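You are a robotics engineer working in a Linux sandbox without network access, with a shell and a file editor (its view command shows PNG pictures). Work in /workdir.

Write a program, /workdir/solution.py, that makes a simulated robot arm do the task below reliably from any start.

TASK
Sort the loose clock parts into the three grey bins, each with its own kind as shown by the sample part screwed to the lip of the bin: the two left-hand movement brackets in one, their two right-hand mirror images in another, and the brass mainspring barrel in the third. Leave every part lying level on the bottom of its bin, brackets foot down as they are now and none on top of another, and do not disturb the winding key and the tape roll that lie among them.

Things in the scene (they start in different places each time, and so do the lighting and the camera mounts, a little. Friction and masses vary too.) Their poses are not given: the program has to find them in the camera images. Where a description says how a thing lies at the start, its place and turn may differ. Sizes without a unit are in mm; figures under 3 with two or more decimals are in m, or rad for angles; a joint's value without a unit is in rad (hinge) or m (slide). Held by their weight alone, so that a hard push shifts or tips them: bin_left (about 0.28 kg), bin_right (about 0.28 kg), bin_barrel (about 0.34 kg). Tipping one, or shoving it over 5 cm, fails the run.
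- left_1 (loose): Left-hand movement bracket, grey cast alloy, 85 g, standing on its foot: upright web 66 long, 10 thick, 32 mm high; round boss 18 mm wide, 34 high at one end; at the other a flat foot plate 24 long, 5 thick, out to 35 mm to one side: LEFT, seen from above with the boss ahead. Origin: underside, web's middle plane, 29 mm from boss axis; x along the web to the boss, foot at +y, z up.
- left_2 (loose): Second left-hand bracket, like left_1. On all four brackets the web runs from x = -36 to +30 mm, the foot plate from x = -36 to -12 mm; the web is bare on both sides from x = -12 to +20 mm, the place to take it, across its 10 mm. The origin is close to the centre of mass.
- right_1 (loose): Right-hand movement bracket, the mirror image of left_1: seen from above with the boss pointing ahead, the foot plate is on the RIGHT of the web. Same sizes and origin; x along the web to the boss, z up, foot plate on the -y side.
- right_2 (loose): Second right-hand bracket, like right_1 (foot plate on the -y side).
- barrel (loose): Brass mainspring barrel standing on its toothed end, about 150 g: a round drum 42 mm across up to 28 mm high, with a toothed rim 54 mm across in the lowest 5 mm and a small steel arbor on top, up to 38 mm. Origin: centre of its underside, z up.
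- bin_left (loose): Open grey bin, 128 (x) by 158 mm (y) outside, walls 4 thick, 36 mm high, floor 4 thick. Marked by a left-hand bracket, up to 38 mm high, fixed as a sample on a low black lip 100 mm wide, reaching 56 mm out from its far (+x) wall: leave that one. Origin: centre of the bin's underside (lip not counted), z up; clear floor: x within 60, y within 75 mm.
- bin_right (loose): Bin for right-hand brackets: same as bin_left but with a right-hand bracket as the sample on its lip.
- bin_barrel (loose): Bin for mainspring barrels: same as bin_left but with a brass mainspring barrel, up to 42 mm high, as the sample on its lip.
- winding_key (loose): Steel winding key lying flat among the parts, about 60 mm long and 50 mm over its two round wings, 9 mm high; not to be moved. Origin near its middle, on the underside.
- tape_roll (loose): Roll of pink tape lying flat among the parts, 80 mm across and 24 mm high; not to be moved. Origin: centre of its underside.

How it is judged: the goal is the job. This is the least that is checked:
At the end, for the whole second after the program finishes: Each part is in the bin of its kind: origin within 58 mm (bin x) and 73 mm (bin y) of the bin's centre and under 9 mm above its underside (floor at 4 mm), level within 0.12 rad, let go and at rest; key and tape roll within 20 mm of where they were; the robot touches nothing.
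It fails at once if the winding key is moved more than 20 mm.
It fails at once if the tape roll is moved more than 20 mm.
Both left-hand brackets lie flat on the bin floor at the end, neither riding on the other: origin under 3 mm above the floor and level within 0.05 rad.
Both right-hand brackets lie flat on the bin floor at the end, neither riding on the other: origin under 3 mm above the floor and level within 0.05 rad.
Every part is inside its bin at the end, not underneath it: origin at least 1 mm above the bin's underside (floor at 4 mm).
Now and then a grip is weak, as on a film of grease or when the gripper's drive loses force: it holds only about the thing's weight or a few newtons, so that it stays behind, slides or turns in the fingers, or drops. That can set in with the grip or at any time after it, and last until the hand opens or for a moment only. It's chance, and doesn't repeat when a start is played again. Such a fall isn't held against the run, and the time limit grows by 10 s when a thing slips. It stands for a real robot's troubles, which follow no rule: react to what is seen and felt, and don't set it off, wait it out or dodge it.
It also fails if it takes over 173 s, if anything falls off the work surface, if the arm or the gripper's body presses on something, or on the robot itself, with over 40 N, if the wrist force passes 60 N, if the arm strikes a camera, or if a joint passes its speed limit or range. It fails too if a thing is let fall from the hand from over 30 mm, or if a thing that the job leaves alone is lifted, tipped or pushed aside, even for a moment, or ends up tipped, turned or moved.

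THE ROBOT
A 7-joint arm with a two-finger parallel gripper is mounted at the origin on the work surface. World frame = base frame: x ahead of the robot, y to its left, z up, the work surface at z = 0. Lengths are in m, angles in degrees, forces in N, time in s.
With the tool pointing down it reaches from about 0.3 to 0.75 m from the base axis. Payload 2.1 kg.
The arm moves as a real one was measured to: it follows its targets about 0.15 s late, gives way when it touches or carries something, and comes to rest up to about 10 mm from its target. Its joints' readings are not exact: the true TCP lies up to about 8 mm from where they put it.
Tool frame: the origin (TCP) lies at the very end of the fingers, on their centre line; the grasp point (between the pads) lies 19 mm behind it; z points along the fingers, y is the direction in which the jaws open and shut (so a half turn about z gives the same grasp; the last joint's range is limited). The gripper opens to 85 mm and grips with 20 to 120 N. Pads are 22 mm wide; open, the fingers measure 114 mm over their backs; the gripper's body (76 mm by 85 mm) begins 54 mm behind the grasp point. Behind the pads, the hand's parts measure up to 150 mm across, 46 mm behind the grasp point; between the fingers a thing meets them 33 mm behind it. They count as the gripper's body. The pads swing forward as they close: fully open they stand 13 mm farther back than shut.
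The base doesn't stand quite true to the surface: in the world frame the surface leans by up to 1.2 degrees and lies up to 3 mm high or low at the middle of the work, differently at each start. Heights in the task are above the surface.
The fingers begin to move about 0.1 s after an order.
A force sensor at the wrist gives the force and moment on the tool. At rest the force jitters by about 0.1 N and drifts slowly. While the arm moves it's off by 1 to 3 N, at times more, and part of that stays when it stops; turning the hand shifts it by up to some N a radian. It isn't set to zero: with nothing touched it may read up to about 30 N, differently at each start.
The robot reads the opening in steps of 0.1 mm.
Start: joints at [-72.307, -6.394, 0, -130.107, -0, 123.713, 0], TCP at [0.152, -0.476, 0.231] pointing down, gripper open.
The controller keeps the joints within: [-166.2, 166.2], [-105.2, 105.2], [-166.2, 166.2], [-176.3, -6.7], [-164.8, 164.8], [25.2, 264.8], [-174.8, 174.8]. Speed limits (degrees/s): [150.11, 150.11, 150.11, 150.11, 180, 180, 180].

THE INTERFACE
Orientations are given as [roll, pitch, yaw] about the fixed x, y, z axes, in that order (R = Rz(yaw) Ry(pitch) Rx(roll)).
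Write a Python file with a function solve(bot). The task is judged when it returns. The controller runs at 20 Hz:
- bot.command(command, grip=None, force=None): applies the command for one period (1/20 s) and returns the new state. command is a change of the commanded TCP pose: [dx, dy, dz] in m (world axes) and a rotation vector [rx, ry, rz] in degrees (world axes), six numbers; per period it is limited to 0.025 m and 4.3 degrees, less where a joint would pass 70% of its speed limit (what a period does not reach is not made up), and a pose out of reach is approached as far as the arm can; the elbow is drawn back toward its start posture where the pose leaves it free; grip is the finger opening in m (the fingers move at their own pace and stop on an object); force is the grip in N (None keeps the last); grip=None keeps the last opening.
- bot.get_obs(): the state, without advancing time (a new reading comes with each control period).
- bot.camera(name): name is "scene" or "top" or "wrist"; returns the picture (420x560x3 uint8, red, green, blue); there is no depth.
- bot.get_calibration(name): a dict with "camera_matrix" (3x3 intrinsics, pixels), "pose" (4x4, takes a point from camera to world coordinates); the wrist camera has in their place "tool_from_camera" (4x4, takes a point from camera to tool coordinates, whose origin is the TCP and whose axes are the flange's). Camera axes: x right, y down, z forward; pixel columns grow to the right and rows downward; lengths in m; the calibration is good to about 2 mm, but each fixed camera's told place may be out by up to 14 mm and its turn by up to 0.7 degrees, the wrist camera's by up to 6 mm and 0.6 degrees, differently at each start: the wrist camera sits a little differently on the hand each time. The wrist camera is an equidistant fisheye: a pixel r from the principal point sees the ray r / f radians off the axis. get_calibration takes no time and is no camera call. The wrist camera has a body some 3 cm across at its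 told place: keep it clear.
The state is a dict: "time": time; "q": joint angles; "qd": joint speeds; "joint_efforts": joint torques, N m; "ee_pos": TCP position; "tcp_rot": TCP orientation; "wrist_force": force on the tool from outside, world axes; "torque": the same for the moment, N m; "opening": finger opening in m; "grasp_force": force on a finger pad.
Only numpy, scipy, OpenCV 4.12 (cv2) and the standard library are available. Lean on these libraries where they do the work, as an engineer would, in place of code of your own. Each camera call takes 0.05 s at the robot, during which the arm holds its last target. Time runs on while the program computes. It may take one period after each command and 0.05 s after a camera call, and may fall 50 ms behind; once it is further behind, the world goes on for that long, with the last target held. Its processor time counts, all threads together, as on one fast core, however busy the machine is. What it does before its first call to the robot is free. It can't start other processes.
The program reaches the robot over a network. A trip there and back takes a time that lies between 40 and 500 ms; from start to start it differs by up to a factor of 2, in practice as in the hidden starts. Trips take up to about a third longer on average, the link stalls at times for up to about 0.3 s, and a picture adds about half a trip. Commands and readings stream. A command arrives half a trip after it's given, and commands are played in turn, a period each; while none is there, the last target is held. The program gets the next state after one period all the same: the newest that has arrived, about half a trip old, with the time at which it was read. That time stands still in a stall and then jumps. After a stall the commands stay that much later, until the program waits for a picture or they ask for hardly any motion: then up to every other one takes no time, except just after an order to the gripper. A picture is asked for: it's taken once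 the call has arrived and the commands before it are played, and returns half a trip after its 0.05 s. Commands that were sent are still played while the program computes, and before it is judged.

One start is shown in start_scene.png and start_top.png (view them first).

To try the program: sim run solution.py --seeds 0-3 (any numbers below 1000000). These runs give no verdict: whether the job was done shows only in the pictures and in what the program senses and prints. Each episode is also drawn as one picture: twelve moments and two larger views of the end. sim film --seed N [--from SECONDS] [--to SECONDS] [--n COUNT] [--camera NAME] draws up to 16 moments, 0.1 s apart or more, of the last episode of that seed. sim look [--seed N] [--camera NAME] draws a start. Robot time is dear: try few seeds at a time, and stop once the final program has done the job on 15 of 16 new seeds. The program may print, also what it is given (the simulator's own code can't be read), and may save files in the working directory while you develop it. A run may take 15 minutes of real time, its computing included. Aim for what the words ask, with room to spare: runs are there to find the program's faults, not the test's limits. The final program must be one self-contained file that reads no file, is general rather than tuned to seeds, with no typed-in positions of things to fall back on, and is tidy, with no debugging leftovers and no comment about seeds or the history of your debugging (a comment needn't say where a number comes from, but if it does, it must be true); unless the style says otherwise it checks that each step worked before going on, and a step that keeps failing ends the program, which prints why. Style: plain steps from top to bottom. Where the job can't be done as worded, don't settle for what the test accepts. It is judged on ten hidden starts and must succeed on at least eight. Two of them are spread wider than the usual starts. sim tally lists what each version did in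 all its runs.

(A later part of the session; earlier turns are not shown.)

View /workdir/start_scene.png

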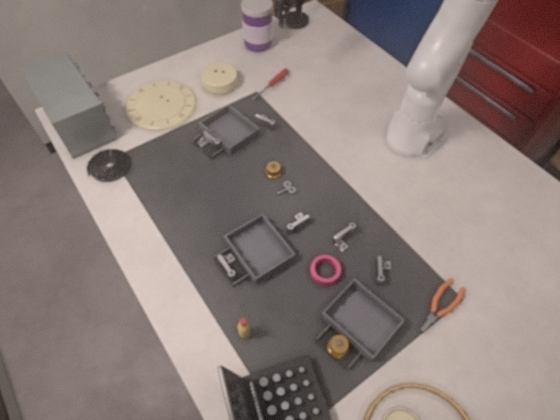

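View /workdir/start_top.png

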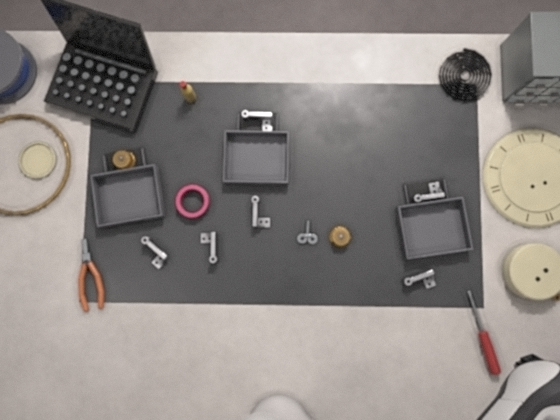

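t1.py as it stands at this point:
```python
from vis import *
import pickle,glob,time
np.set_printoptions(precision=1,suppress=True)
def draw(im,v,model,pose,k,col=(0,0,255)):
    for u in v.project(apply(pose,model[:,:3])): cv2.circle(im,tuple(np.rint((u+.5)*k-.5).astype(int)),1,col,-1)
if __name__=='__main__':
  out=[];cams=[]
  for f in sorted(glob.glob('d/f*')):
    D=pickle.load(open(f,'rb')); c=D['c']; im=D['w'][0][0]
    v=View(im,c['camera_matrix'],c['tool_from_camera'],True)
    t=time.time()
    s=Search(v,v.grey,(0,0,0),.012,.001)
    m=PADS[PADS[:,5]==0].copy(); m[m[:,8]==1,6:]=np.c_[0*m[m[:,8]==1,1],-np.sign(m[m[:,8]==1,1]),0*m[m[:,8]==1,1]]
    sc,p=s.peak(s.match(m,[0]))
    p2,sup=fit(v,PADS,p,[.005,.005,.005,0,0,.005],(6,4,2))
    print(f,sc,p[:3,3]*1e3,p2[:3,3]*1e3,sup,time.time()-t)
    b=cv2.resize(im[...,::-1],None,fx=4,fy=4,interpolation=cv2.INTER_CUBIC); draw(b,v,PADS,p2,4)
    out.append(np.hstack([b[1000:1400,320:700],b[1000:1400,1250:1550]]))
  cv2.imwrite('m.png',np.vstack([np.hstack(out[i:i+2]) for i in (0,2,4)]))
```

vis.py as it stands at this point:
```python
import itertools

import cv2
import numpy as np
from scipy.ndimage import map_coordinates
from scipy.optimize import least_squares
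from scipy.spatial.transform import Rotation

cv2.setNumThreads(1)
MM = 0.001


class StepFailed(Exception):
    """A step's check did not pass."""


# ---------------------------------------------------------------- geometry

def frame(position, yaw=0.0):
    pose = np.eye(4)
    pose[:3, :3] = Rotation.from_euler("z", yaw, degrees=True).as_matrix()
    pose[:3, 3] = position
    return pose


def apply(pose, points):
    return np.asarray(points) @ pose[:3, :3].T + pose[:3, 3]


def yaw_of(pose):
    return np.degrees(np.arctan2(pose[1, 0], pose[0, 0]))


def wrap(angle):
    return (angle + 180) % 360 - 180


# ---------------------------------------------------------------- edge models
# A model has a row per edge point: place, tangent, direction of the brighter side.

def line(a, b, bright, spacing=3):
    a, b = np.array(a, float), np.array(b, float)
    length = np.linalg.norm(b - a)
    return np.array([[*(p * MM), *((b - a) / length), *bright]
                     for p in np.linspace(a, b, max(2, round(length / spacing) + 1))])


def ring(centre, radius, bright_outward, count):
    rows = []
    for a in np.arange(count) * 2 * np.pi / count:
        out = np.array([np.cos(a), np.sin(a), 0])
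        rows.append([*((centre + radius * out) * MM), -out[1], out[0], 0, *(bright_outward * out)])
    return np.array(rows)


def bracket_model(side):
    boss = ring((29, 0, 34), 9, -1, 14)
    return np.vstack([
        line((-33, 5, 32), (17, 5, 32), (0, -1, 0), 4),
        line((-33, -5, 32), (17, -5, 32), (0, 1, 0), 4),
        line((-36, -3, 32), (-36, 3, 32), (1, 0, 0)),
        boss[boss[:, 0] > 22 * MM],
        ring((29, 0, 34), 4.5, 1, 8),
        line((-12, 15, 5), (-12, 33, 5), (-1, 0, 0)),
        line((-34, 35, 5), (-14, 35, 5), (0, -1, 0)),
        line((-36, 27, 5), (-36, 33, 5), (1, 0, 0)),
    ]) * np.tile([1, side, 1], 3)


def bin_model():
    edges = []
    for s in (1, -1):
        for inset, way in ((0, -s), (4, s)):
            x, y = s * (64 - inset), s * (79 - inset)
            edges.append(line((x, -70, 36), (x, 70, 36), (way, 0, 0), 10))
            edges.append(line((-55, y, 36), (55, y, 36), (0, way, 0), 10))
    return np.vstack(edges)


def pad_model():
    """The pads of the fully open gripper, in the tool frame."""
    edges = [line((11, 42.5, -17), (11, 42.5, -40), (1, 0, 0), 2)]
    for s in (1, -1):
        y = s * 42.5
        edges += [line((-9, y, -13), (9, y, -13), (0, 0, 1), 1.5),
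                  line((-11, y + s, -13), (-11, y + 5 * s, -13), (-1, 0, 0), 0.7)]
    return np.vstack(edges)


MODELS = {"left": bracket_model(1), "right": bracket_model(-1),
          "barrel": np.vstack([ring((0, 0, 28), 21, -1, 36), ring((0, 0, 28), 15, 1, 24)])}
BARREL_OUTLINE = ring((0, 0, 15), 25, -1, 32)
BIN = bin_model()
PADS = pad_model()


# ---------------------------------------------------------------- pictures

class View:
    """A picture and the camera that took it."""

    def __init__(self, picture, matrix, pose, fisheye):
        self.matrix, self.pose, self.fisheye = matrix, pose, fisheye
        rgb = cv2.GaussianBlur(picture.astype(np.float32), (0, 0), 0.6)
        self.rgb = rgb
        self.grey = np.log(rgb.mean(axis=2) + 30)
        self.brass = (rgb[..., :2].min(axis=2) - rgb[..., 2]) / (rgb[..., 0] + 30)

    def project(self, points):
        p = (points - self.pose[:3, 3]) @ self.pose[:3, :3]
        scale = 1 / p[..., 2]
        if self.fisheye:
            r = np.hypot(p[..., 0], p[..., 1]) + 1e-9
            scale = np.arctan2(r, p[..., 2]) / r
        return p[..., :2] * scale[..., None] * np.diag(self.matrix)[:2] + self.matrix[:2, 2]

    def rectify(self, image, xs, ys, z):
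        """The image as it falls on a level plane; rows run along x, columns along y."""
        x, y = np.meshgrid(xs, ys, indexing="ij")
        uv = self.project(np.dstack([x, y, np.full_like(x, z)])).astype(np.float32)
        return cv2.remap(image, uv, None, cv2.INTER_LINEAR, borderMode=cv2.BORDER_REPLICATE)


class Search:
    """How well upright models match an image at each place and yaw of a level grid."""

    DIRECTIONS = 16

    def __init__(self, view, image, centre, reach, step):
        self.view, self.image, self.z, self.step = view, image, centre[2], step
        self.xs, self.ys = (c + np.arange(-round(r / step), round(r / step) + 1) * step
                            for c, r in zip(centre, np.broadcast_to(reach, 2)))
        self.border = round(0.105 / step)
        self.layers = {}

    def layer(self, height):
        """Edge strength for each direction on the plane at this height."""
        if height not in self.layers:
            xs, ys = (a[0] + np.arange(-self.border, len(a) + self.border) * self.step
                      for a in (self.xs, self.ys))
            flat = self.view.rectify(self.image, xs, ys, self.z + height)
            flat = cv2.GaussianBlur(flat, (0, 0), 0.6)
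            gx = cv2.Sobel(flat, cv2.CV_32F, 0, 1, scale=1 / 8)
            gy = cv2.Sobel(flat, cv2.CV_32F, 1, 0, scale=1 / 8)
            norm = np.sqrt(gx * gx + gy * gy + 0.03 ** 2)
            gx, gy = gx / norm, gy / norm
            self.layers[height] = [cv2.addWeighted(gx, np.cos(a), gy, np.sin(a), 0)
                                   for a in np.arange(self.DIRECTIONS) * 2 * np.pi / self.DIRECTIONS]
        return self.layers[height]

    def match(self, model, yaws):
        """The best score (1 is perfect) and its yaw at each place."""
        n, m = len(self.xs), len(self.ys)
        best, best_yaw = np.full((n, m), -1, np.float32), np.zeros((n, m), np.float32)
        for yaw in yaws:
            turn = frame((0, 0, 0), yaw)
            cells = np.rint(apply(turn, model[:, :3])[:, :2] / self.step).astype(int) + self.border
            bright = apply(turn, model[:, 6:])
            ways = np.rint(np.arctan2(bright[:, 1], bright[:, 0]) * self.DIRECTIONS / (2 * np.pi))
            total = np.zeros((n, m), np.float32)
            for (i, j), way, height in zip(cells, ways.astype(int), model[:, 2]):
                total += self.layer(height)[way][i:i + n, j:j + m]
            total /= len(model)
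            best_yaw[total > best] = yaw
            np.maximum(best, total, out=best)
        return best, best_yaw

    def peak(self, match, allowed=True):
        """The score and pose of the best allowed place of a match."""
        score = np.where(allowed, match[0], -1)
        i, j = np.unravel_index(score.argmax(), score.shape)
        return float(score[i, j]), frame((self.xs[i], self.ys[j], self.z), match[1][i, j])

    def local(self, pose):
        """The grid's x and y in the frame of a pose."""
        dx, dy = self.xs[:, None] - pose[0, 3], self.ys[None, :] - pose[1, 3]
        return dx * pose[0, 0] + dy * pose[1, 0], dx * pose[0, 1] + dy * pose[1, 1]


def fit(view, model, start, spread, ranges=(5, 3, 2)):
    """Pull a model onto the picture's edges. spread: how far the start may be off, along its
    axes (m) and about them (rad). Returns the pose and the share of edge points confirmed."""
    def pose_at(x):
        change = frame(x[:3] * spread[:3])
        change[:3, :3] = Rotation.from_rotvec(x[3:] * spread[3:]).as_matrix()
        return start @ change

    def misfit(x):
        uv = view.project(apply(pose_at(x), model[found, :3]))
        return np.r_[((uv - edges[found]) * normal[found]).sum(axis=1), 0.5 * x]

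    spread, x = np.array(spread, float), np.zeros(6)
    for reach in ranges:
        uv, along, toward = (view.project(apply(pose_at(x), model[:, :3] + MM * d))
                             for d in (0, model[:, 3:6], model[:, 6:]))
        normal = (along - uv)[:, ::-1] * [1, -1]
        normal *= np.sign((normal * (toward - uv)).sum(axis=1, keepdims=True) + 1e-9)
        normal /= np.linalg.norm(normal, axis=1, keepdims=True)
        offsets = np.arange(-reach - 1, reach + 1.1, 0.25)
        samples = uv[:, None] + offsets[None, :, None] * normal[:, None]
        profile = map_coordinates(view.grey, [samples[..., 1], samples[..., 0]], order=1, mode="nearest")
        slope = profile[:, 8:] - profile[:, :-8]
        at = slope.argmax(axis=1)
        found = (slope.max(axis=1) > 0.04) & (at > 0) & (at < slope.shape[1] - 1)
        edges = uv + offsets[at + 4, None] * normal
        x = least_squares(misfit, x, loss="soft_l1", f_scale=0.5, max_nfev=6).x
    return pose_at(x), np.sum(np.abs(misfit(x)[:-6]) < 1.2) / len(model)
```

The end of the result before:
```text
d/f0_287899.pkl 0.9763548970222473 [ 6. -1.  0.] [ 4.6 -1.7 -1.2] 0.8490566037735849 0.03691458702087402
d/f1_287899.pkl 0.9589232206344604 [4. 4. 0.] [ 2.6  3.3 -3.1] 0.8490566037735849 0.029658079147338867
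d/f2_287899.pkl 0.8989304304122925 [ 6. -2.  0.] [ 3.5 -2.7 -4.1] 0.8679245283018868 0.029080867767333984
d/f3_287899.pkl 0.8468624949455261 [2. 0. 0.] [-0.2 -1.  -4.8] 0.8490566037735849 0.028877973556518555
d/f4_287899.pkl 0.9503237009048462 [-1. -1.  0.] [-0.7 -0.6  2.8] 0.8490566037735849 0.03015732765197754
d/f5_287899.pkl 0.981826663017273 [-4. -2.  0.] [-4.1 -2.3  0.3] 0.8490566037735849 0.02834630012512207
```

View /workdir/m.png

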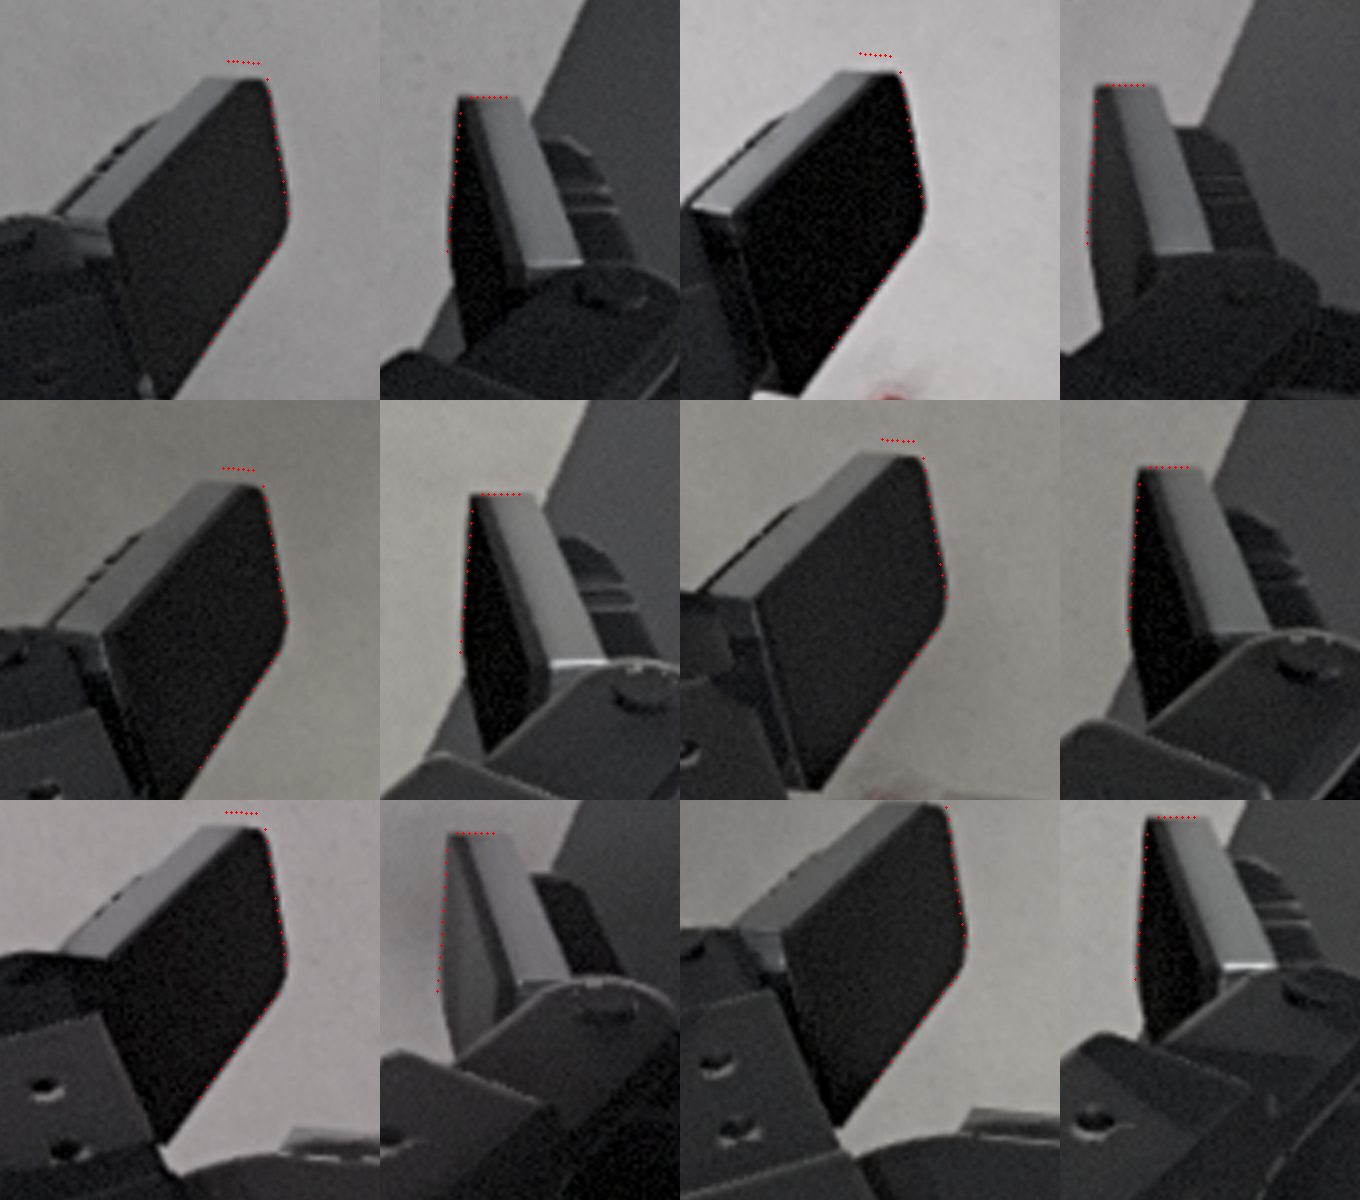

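```bash
cd /workdir; python3 - <<'E'
s=open('vis.py').read()
s=s.replace("line((-9, y, -13), (9, y, -13), (0, 0, 1), 1.5)","line((-7, y, -13), (7, y, -13), (0, -s, 0), 1.2)")
s=s.replace("line((-11, y + s, -13), (-11, y + 5 * s, -13), (-1, 0, 0), 0.7)","line((-10, y + s, -14.2), (-10, y + 5 * s, -14.2), (-1, 0, 0), 0.7)")
s=s.replace("line((11, 42.5, -17)","line((11, 42.5, -19)")
open('vis.py','w').write(s)
E
cat > t2.py <<'E'
from t1 import *
for f in sorted(glob.glob('d/f*')):
    D=pickle.load(open(f,'rb')); c=D['c']; im=D['w'][0][0]
    v=View(im,c['camera_matrix'],c['tool_from_camera'],True)
    s=Search(v,v.grey,(0,0,0),.012,.001)
    sc,p=s.peak(s.match(PADS[PADS[:,5]==0],[0]))
    p2,sup=fit(v,PADS,p,[.005,.005,.005,0,0,.005],(6,4,2))
    print(f,sc,p[:3,3]*1e3,p2[:3,3]*1e3,round(yaw_of(p2),2),sup)
    if 'f2' in f: corr=np.linalg.inv(p2)
L,I,c=pickle.load(open('d/w0.pkl','rb'))
def tool(o):
    T=frame(o['ee_pos']);T[:3,:3]=Rotation.from_euler('xyz',o['tcp_rot'],degrees=True).as_matrix();return T
out=[]
for C in (np.eye(4),corr):
  print()
  for i,kind,pos,yaw in [(i,'left',(.485,-.07,0),-80) for i in (0,1,2,4,5,6)]+[(i,'barrel',(.43,.103,0),0) for i in (0,7,8)]+[(1,'bin',(.65,-.08,0),-12),(8,'bin',(.567,.2,0),-12),(0,'bin',(.567,.2,0),-12)]:
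    v=View(I[i][0],c['camera_matrix'],tool(I[i][1])@C@c['tool_from_camera'],True)
    m=MODELS.get(kind,BIN);t=time.time()
    s=Search(v,v.grey,pos,.03,.0015)
    sc,p=s.peak(s.match(m,yaw+np.arange(-12,13,2)))
    p2,sup=fit(v,m,p,[.005,.005,.005,.01,.01,.05])
    print(i,kind,round(sc,2),p[:3,3]*1e3,p2[:3,3]*1e3,round(yaw_of(p2),1),np.degrees(p2[:2,2]),round(sup,2),round(time.time()-t,3))
    b=cv2.resize(I[i][0][...,::-1],None,fx=3,fy=3,interpolation=cv2.INTER_CUBIC); draw(b,v,m,p2,3)
    u=v.project(p2[:3,3]+[0,0,.03])*3
    out.append(cv2.resize(cv2.getRectSubPix(b,(800,800) if kind=='bin' else (450,450),tuple(u)),(450,450)))
out=out[12:]
cv2.imwrite('m.png',np.vstack([np.hstack(out[i:i+4]) for i in (0,4,8)]))
E
python3 t2.py
```

View /workdir/m.png

```text
d/f0_287899.pkl 0.9821624755859375 [ 4. -1.  0.] [ 3.9 -1.7 -1.1] 0.51 0.9411764705882353
d/f1_287899.pkl 0.9713061451911926 [3. 4. 0.] [ 1.9  3.3 -3.2] -0.0 0.9019607843137255
d/f2_287899.pkl 0.9330894351005554 [ 4. -2.  0.] [ 2.7 -2.6 -4.1] -0.2 1.0
d/f3_287899.pkl 0.8842682838439941 [1. 0. 0.] [-0.8 -1.  -4.7] 0.05 0.9411764705882353
d/f4_287899.pkl 0.9567923545837402 [-3. -1.  0.] [-1.3 -0.6  2.8] -0.19 0.9803921568627451
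d/f5_287899.pkl 0.9846644401550293 [-5. -2.  0.] [-4.8 -2.3  0.5] 0.48 1.0

0 left 0.94 [486.5 -79.    0. ] [484.8 -77.5   8.7] -78.5 [-0.3  0.5] 0.95 0.024
1 left 0.95 [483.5 -74.5   0. ] [485.1 -74.5   5.2] -78.6 [-1.5 -0.2] 0.98 0.027
2 left 0.91 [483.5 -82.    0. ] [484.1 -79.    6.9] -78.3 [-0.2  0.1] 0.92 0.027
4 left 0.91 [483.5 -82.    0. ] [484.1 -78.8   6.9] -78.3 [-0.3 -0.2] 0.94 0.027
5 left 0.94 [479. -70.   0.] [479.8 -71.8   5.8] -78.3 [-1.1 -0.5] 0.92 0.028
6 left 0.93 [479.  -68.5   0. ] [479.6 -70.5   4.8] -78.2 [-1.2 -0.9] 0.92 0.027
0 barrel 0.95 [433.  101.5   0. ] [432.   98.6   4.3] -0.0 [ 0.2 -0.1] 0.93 0.017
7 barrel 0.95 [425.5 107.5   0. ] [425.2 105.4   6.8] -0.0 [ 0.1 -0.1] 0.77 0.017
8 barrel 0.83 [430.   98.5   0. ] [430.8 101.9   7.5] -0.0 [-0.3  0.1] 0.8 0.017
1 bin 0.36 [650. -83.   0.] [650.6 -84.2  -1.4] -11.5 [0.2 0.8] 0.56 0.023
8 bin 0.4 [567. 200.   0.] [564.5 200.6   0.1] -11.4 [ 3.1 -2. ] 0.53 0.024
0 bin 0.69 [568.5 197.    0. ] [565.3 190.7   6.9] -11.7 [-0.4  0.4] 0.95 0.021

0 left 0.95 [483.5 -80.5   0. ] [481.8 -80.1   4.9] -78.7 [-0.3  0.6] 0.98 0.025
1 left 0.96 [482. -76.   0.] [482.4 -76.6   1.1] -78.8 [-1.4 -0.2] 0.98 0.037
2 left 0.97 [480.5 -77.5   0. ] [480.9 -76.8   2.8] -78.6 [-0.2 -0. ] 0.91 0.037
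4 left 0.97 [480.5 -77.5   0. ] [480.8 -76.7   2.9] -78.5 [-0.3 -0.2] 0.94 0.026
5 left 0.95 [482. -73.   0.] [482.7 -74.1   1.6] -78.5 [-1.1 -0.5] 0.92 0.025
6 left 0.95 [482. -73.   0.] [482.6 -72.7   0.6] -78.4 [-1.3 -0.9] 0.88 0.024
0 barrel 0.95 [430.  97.   0.] [429.8  96.1   0.5] -0.0 [ 0.2 -0. ] 0.93 0.018
7 barrel 0.95 [428.5 104.5   0. ] [428.4 103.    3.1] -0.0 [ 0. -0.] 0.77 0.017
8 barrel 0.86 [427.  97.   0.] [427.9  99.8   3.6] -0.0 [-0.4  0.1] 0.8 0.018
1 bin 0.5 [648.5 -83.    0. ] [647.8 -82.8   4.9] -11.7 [-0.7  0.3] 0.87 0.02
8 bin 0.38 [564. 197.   0.] [566.7 195.1   1.2] -12.3 [-3.4  2.8] 0.59 0.024
0 bin 0.88 [564. 191.   0.] [563.4 187.9   2.8] -11.9 [-0.4  0.4] 0.96 0.02
```

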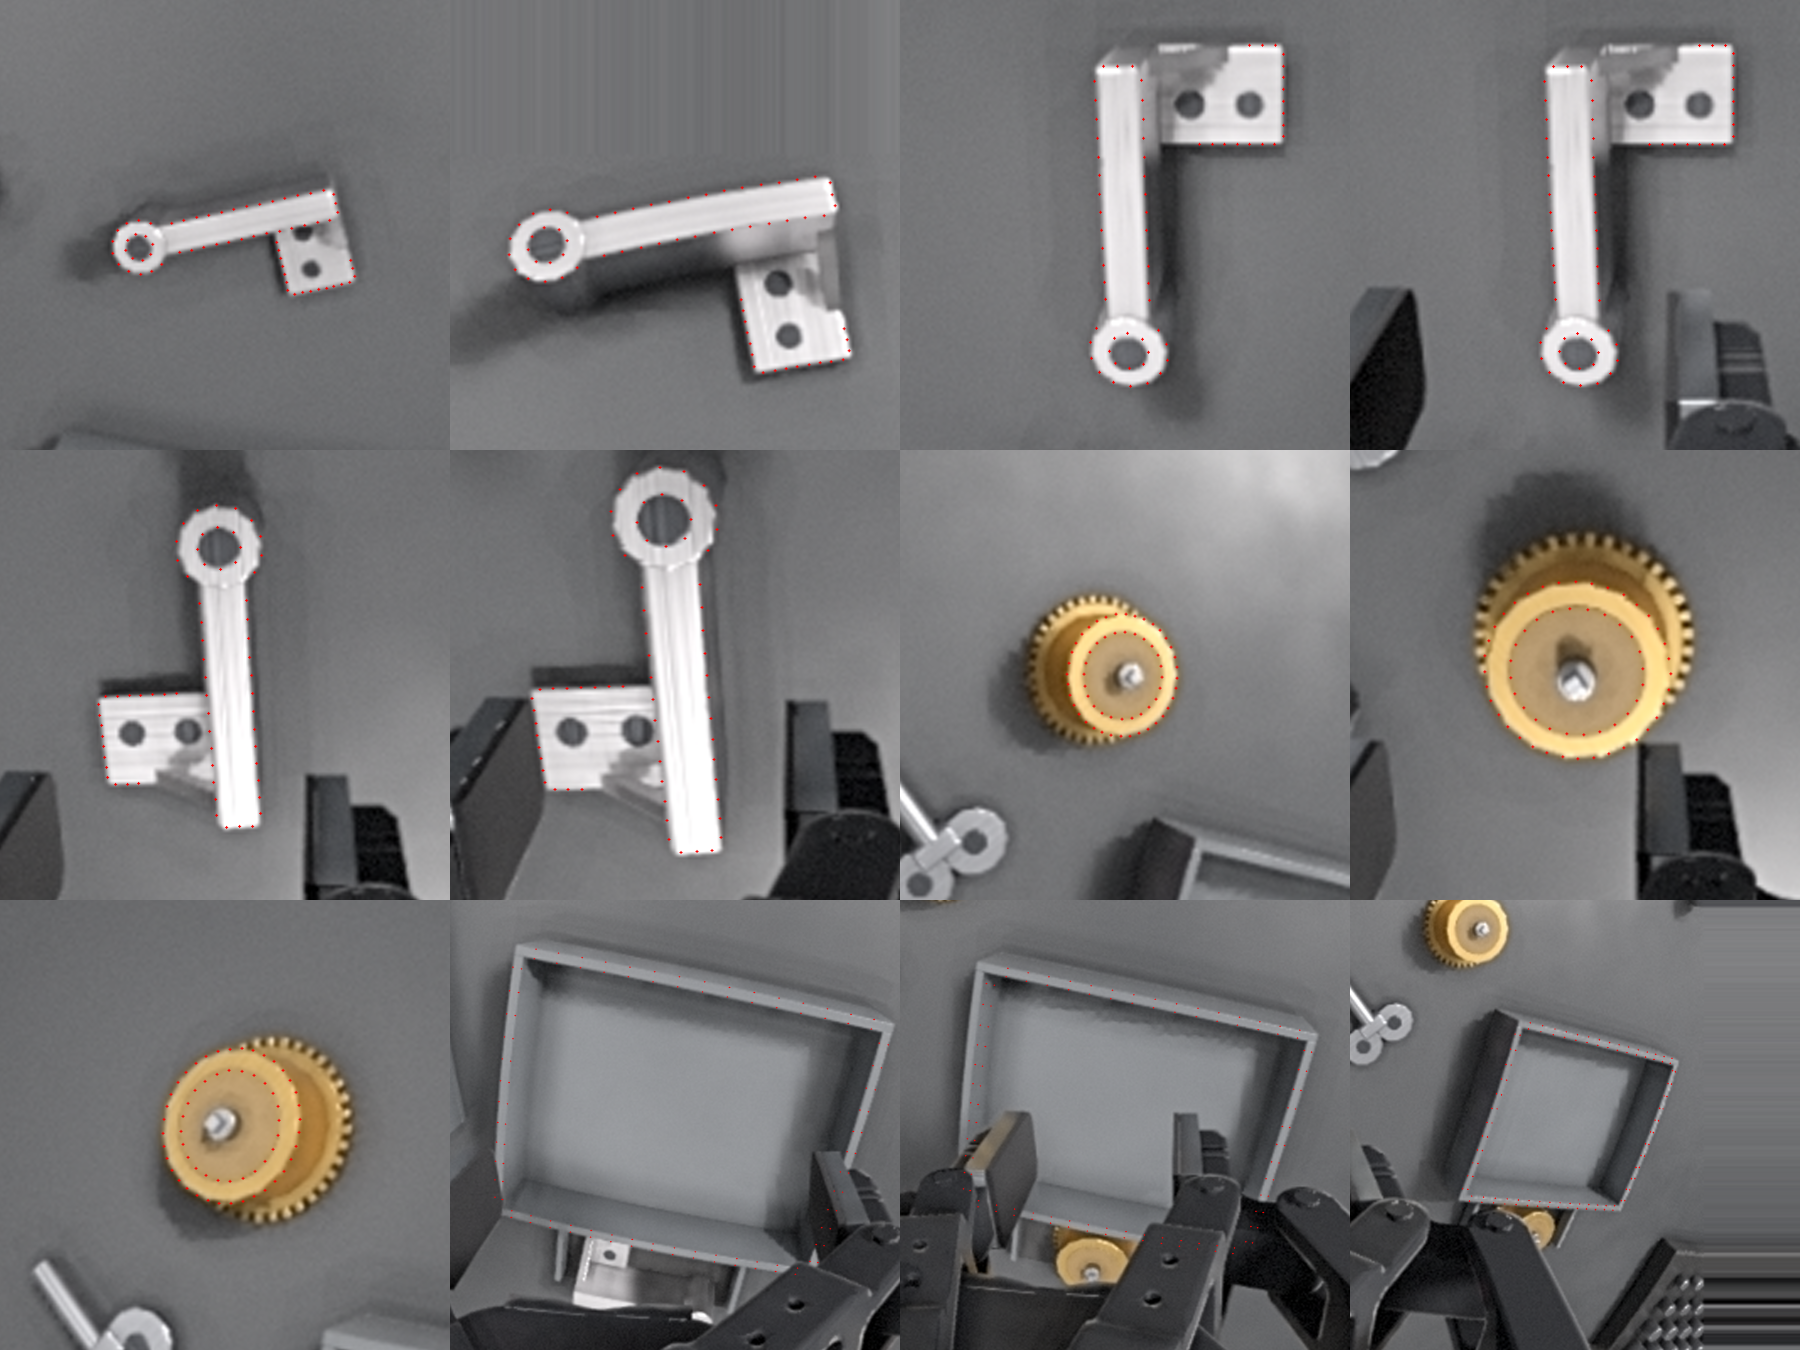

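```bash
cd /workdir; python3 - <<'E'
s=open('vis.py').read()
s=s.replace("""        self.rgb = rgb
        self.grey = np.log(rgb.mean(axis=2) + 30)
""","""        self.rgb = rgb
        self.grey = rgb.mean(axis=2)
        self.shade = np.log(self.grey + 30)
""").replace("slope.max(axis=1) > 0.04","slope.max(axis=1) > 5")
s+='''

def locate(view, model, guess, reach, turn):
    """Find a thing near a guessed pose in a wrist picture. Returns its pose and the fit's support."""
    uv = view.project(apply(guess, model[:, :3]))
    seen = model[(uv > 3).all(axis=1) & (uv < (556, FINGERTIP_ROW)).all(axis=1)]
    if len(seen) < 0.3 * len(model):
        return guess, 0.0
    yaws = yaw_of(guess) + np.arange(-turn, turn + 1, 2)
    peaks = []
    for dz in (-8, -4, 0, 4, 8):
        search = Search(view, view.shade, guess[:3, 3] + (0, 0, dz * MM), reach, 1.5 * MM)
        peaks.append(search.peak(search.match(seen, yaws)))
    start = max(peaks, key=lambda peak: peak[0])[1]
    return fit(view, seen, start, (0.005, 0.005, 0.005, 0.01, 0.01, 0.05), (3, 2, 2))


FINGERTIP_ROW = 255

def survey(view):
    centre, reach, step = (0.54, 0, 0), (0.30, 0.56), 2 * MM
    grid = Search(view, view.shade, centre, reach, step)
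    rims = grid.match(BIN, np.arange(-36, 37, 3))
    free, poses = np.ones(rims[0].shape, bool), []
    for _ in range(4):
        score, pose = grid.peak(rims, free)
        print('bin', round(score, 2), pose[:2, 3] * 1000, round(yaw_of(pose)), end='; ')
        x, y = grid.local(pose)
        free &= (abs(x) > 0.11) | (abs(y) > 0.14)
        poses.append(pose)
    print()
    poses = poses[:3]
    matches = {kind: grid.match(MODELS[kind], np.arange(0, 360, 6)) for kind in ("left", "right")}
    matches["barrel"] = Search(view, view.brass, centre, reach, step).match(BARREL_OUTLINE, [0])
    free[:] = True
    for pose in poses:
        x, y = grid.local(pose)
        lip = (x > 0.064) & (x < 0.12) & (abs(y) < 0.03)
        r=[grid.peak(matches[k], lip) for k in matches]
        print('  lip', [round(a[0], 2) for a in r], (np.linalg.inv(pose)@max(r,key=lambda a:a[0])[1])[:2,3]*1000)
        free &= ~((x > 0.06) & (x < 0.13) & (abs(y) < 0.06))
    out=[]
    for _ in range(7):
        r = sorted([(*grid.peak(matches[k], free), k) for k in matches], key=lambda a: -a[0])
        score, pose, kind = r[0]
        x, y = grid.local(pose)
        near=np.hypot(x, y) < 0.02
        print(kind, round(score, 2), [round(grid.peak(matches[k], near)[0],2) for k in matches if k!=kind],end='; ')
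        free &= np.hypot(x, y) > 0.045
        out.append((kind,pose))
    print()
    return poses,out
'''
open('vis.py','w').write(s)
E
cat > t3.py <<'E'
from t1 import *
Ds=[pickle.load(open(f,'rb'))['top'] for f in sorted(glob.glob('d/f*'))]
Ds+=[(cv2.imread('pics/look_%d.png'%i)[...,::-1],Ds[0][1]) for i in range(7,15)]
out=[]
for im,c in Ds:
    t=time.time(); v=View(im,c['camera_matrix'],c['pose'],False)
    b,p=survey(v); print(time.time()-t)
    o=cv2.resize(im[...,::-1],None,fx=2,fy=2)
    for q in b: draw(o,v,BIN,q,2,(0,255,0))
    for n,(k,q) in enumerate(p): draw(o,v,MODELS[k],q,2,{'left':(0,0,255),'right':(255,0,0),'barrel':(0,255,255)}[k] if n<5 else (0,0,0))
    out.append(o[150:680,100:1050])
cv2.imwrite('m.png',np.vstack([np.hstack(out[i:i+2]) for i in (0,2,4,10)]))
E
python3 t3.py
```

View /workdir/m.png

```text
bin 0.69 [652.  -4.] -9; bin 0.63 [ 614. -236.] -12; bin 0.54 [562. 286.] -9; bin 0.41 [828. 430.] -18; 
  lip [0.47, 0.45, 0.58] [95.3 -1.1]
  lip [0.61, 0.89, 0.03] [76.1 -2.2]
  lip [0.92, 0.67, 0.04] [107.5  -1.2]
left 0.95 [0.7, 0.02]; right 0.93 [0.68, 0.02]; left 0.92 [0.57, 0.09]; right 0.91 [0.69, 0.02]; barrel 0.6 [0.35, 0.33]; barrel 0.58 [0.34, 0.33]; right 0.53 [0.46, 0.01]; 
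1.5941805839538574
bin 0.67 [570. 336.] 0; bin 0.64 [ 564. -280.] 12; bin 0.57 [682.  56.] -3; bin 0.31 [772. 444.] -18; 
  lip [0.49, 0.45, 0.63] [96.  2.]
  lip [0.85, 0.66, 0.07] [107.   -6.4]
  lip [0.57, 0.86, 0.09] [78.1  0.1]
right 0.89 [0.64, 0.05]; left 0.89 [0.68, 0.04]; left 0.88 [0.71, 0.05]; right 0.86 [0.62, 0.04]; barrel 0.64 [0.36, 0.31]; right 0.56 [0.43, 0.01]; barrel 0.55 [0.33, 0.31]; 
1.552515983581543
bin 0.8 [650. -76.] -12; bin 0.77 [566. 200.] -12; bin 0.7 [ 606. -276.] 6; bin 0.39 [834. 454.] -18; 
  lip [0.84, 0.62, 0.04] [108.3   0.5]
  lip [0.45, 0.43, 0.56] [96.1 -0. ]
  lip [0.61, 0.91, 0.05] [77.8 -6.2]
left 0.92 [0.68, 0.02]; left 0.9 [0.65, 0.02]; right 0.89 [0.65, 0.01]; right 0.89 [0.63, 0.02]; barrel 0.62 [0.39, 0.37]; barrel 0.55 [0.31, 0.34]; barrel 0.55 [0.4, 0.34]; 
1.3001422882080078
bin 0.63 [ 552. -340.] 3; bin 0.63 [690.  -6.] -9; bin 0.59 [552. 252.] 0; bin 0.36 [796. 422.] -18; 
  lip [0.91, 0.67, 0.06] [105.9  -5.5]
  lip [0.6, 0.85, 0.06] [76.9  0. ]
  lip [0.42, 0.44, 0.6] [94.  4.]
right 0.91 [0.65, 0.02]; left 0.9 [0.57, 0.02]; right 0.9 [0.62, 0.02]; left 0.88 [0.64, 0.02]; barrel 0.66 [0.33, 0.29]; barrel 0.55 [0.32, 0.33]; left 0.54 [0.53, 0.15]; 
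1.4433715343475342
bin 0.64 [504. 372.] -12; bin 0.56 [ 588. -340.] -9; bin 0.49 [588.  74.] 0; bin 0.29 [800. 418.] -18; 
  lip [0.86, 0.61, 0.06] [107.4   4.4]
  lip [0.6, 0.87, 0.06] [78.9  0.3]
  lip [0.44, 0.39, 0.64] [94.  0.]
right 0.91 [0.63, 0.01]; left 0.91 [0.65, 0.0]; left 0.91 [0.66, 0.0]; right 0.9 [0.64, 0.01]; barrel 0.69 [0.34, 0.36]; left 0.55 [0.52, 0.03]; left 0.55 [0.4, 0.02]; 
1.3040931224822998
bin 0.71 [520. 286.] -12; bin 0.69 [700. -12.] -6; bin 0.58 [ 606. -330.] -6; bin 0.36 [812. 420.] -18; 
  lip [0.64, 0.93, 0.03] [77.2  2.1]
  lip [0.89, 0.6, 0.03] [106.7  -0.9]
  lip [0.43, 0.4, 0.63] [95.2 -6.1]
left 0.92 [0.67, 0.02]; right 0.91 [0.66, 0.02]; left 0.89 [0.63, 0.02]; right 0.88 [0.66, 0.02]; barrel 0.64 [0.36, 0.38]; barrel 0.59 [0.32, 0.34]; left 0.56 [0.48, 0.26]; 
1.5492644309997559
bin 0.81 [512. 320.] -3; bin 0.59 [672. 108.] -3; bin 0.48 [ 594. -178.] 9; bin 0.36 [828. 464.] -18; 
  lip [0.62, 0.91, 0.06] [82.1  0.3]
  lip [0.83, 0.58, 0.04] [110.1   1.8]
  lip [0.43, 0.39, 0.56] [96.7 -3.2]
left 0.92 [0.66, 0.01]; left 0.92 [0.67, 0.01]; right 0.91 [0.67, 0.02]; right 0.9 [0.65, 0.02]; barrel 0.67 [0.32, 0.32]; right 0.52 [0.49, 0.06]; barrel 0.52 [0.27, 0.28]; 
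1.3575189113616943
bin 0.58 [586. 374.] -6; bin 0.45 [682.  54.] -6; bin 0.43 [ 636. -362.] 6; bin 0.36 [840. 428.] -18; 
  lip [0.43, 0.46, 0.54] [96.3  2.1]
  lip [0.86, 0.64, 0.03] [109.1  -4.6]
  lip [0.61, 0.92, 0.03] [78.2 -2.2]
right 0.92 [0.69, 0.02]; right 0.92 [0.66, 0.02]; left 0.9 [0.66, 0.01]; left 0.9 [0.72, 0.09]; barrel 0.59 [0.35, 0.42]; barrel 0.59 [0.33, 0.33]; left 0.57 [0.52, 0.02]; 
1.39170503616333
bin 0.69 [716.  16.] -3; bin 0.68 [ 582. -282.] -6; bin 0.53 [572. 354.] 6; bin 0.37 [838. 432.] -18; 
  lip [0.63, 0.88, 0.08] [82.1  0.3]
  lip [0.49, 0.45, 0.59] [98.7 -1.7]
  lip [0.85, 0.65, 0.06] [111.1   4.4]
left 0.94 [0.67, 0.04]; left 0.93 [0.66, 0.04]; right 0.91 [0.66, 0.04]; right 0.91 [0.59, 0.03]; barrel 0.62 [0.34, 0.34]; barrel 0.54 [0.34, 0.35]; barrel 0.53 [0.29, 0.28]; 
1.0667831897735596
bin 0.73 [626. 272.] -9; bin 0.71 [ 630. -254.] 12; bin 0.69 [700. -20.] 9; bin 0.38 [800. 430.] -15; 
  lip [0.47, 0.45, 0.62] [96.7  3.2]
  lip [0.6, 0.91, 0.05] [76.8 -4.1]
  lip [0.9, 0.56, 0.04] [106.9  -2.8]
right 0.92 [0.67, 0.02]; right 0.91 [0.68, 0.02]; left 0.91 [0.67, 0.02]; left 0.9 [0.65, 0.03]; barrel 0.63 [0.31, 0.3]; barrel 0.54 [0.32, 0.32]; barrel 0.54 [0.38, 0.34]; 
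1.232745885848999
bin 0.76 [ 608. -346.] 6; bin 0.66 [586. 332.] -3; bin 0.66 [656.  60.] -9; bin 0.26 [462. 328.] -6; 
  lip [0.61, 0.88, 0.07] [78.2 -2.2]
  lip [0.44, 0.44, 0.55] [98.1  1.1]
  lip [0.76, 0.57, 0.05] [111.5  -0.6]
right 0.9 [0.59, 0.01]; right 0.88 [0.66, 0.01]; left 0.87 [0.57, 0.01]; left 0.85 [0.68, 0.01]; barrel 0.62 [0.37, 0.35]; right 0.55 [0.54, 0.13]; barrel 0.53 [0.31, 0.3]; 
1.4516453742980957
bin 0.64 [556. 236.] -9; bin 0.62 [628. -58.] -6; bin 0.62 [ 570. -350.] 3; bin 0.33 [804. 406.] -15; 
  lip [0.88, 0.63, 0.05] [105.5  -1.5]
  lip [0.58, 0.87, 0.08] [78.4  0.2]
  lip [0.45, 0.43, 0.57] [96.1 -1. ]
right 0.94 [0.68, 0.04]; left 0.92 [0.69, 0.03]; left 0.89 [0.65, 0.04]; right 0.89 [0.65, 0.03]; barrel 0.65 [0.33, 0.29]; barrel 0.58 [0.31, 0.3]; left 0.57 [0.55, 0.01]; 
1.58194899559021
bin 0.66 [586. 322.] 0; bin 0.58 [ 660. -288.] -9; bin 0.57 [702.  14.] -6; bin 0.38 [826. 430.] -18; 
  lip [0.49, 0.55, 0.5] [ 90. -24.]
  lip [0.6, 0.85, 0.03] [78.6  2.3]
  lip [0.88, 0.64, 0.04] [106.7  -0.9]
left 0.93 [0.67, 0.03]; right 0.92 [0.66, 0.03]; left 0.92 [0.65, 0.02]; right 0.9 [0.65, 0.02]; barrel 0.61 [0.32, 0.36]; left 0.56 [0.46, 0.16]; barrel 0.56 [0.31, 0.34]; 
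1.3566856384277344
bin 0.6 [ 492. -362.] -9; bin 0.58 [652.  30.] -3; bin 0.57 [552. 326.] 9; bin 0.4 [822. 426.] -15; 
  lip [0.66, 0.89, 0.07] [77.6 -3.9]
  lip [0.89, 0.63, 0.04] [108.3  -2.3]
  lip [0.42, 0.44, 0.6] [95.3  1.1]
left 0.93 [0.68, 0.03]; right 0.92 [0.68, 0.02]; left 0.91 [0.65, 0.02]; right 0.9 [0.64, 0.02]; barrel 0.65 [0.3, 0.34]; barrel 0.51 [0.29, 0.29]; left 0.51 [0.45, 0.02]; 
1.069129228591919
```

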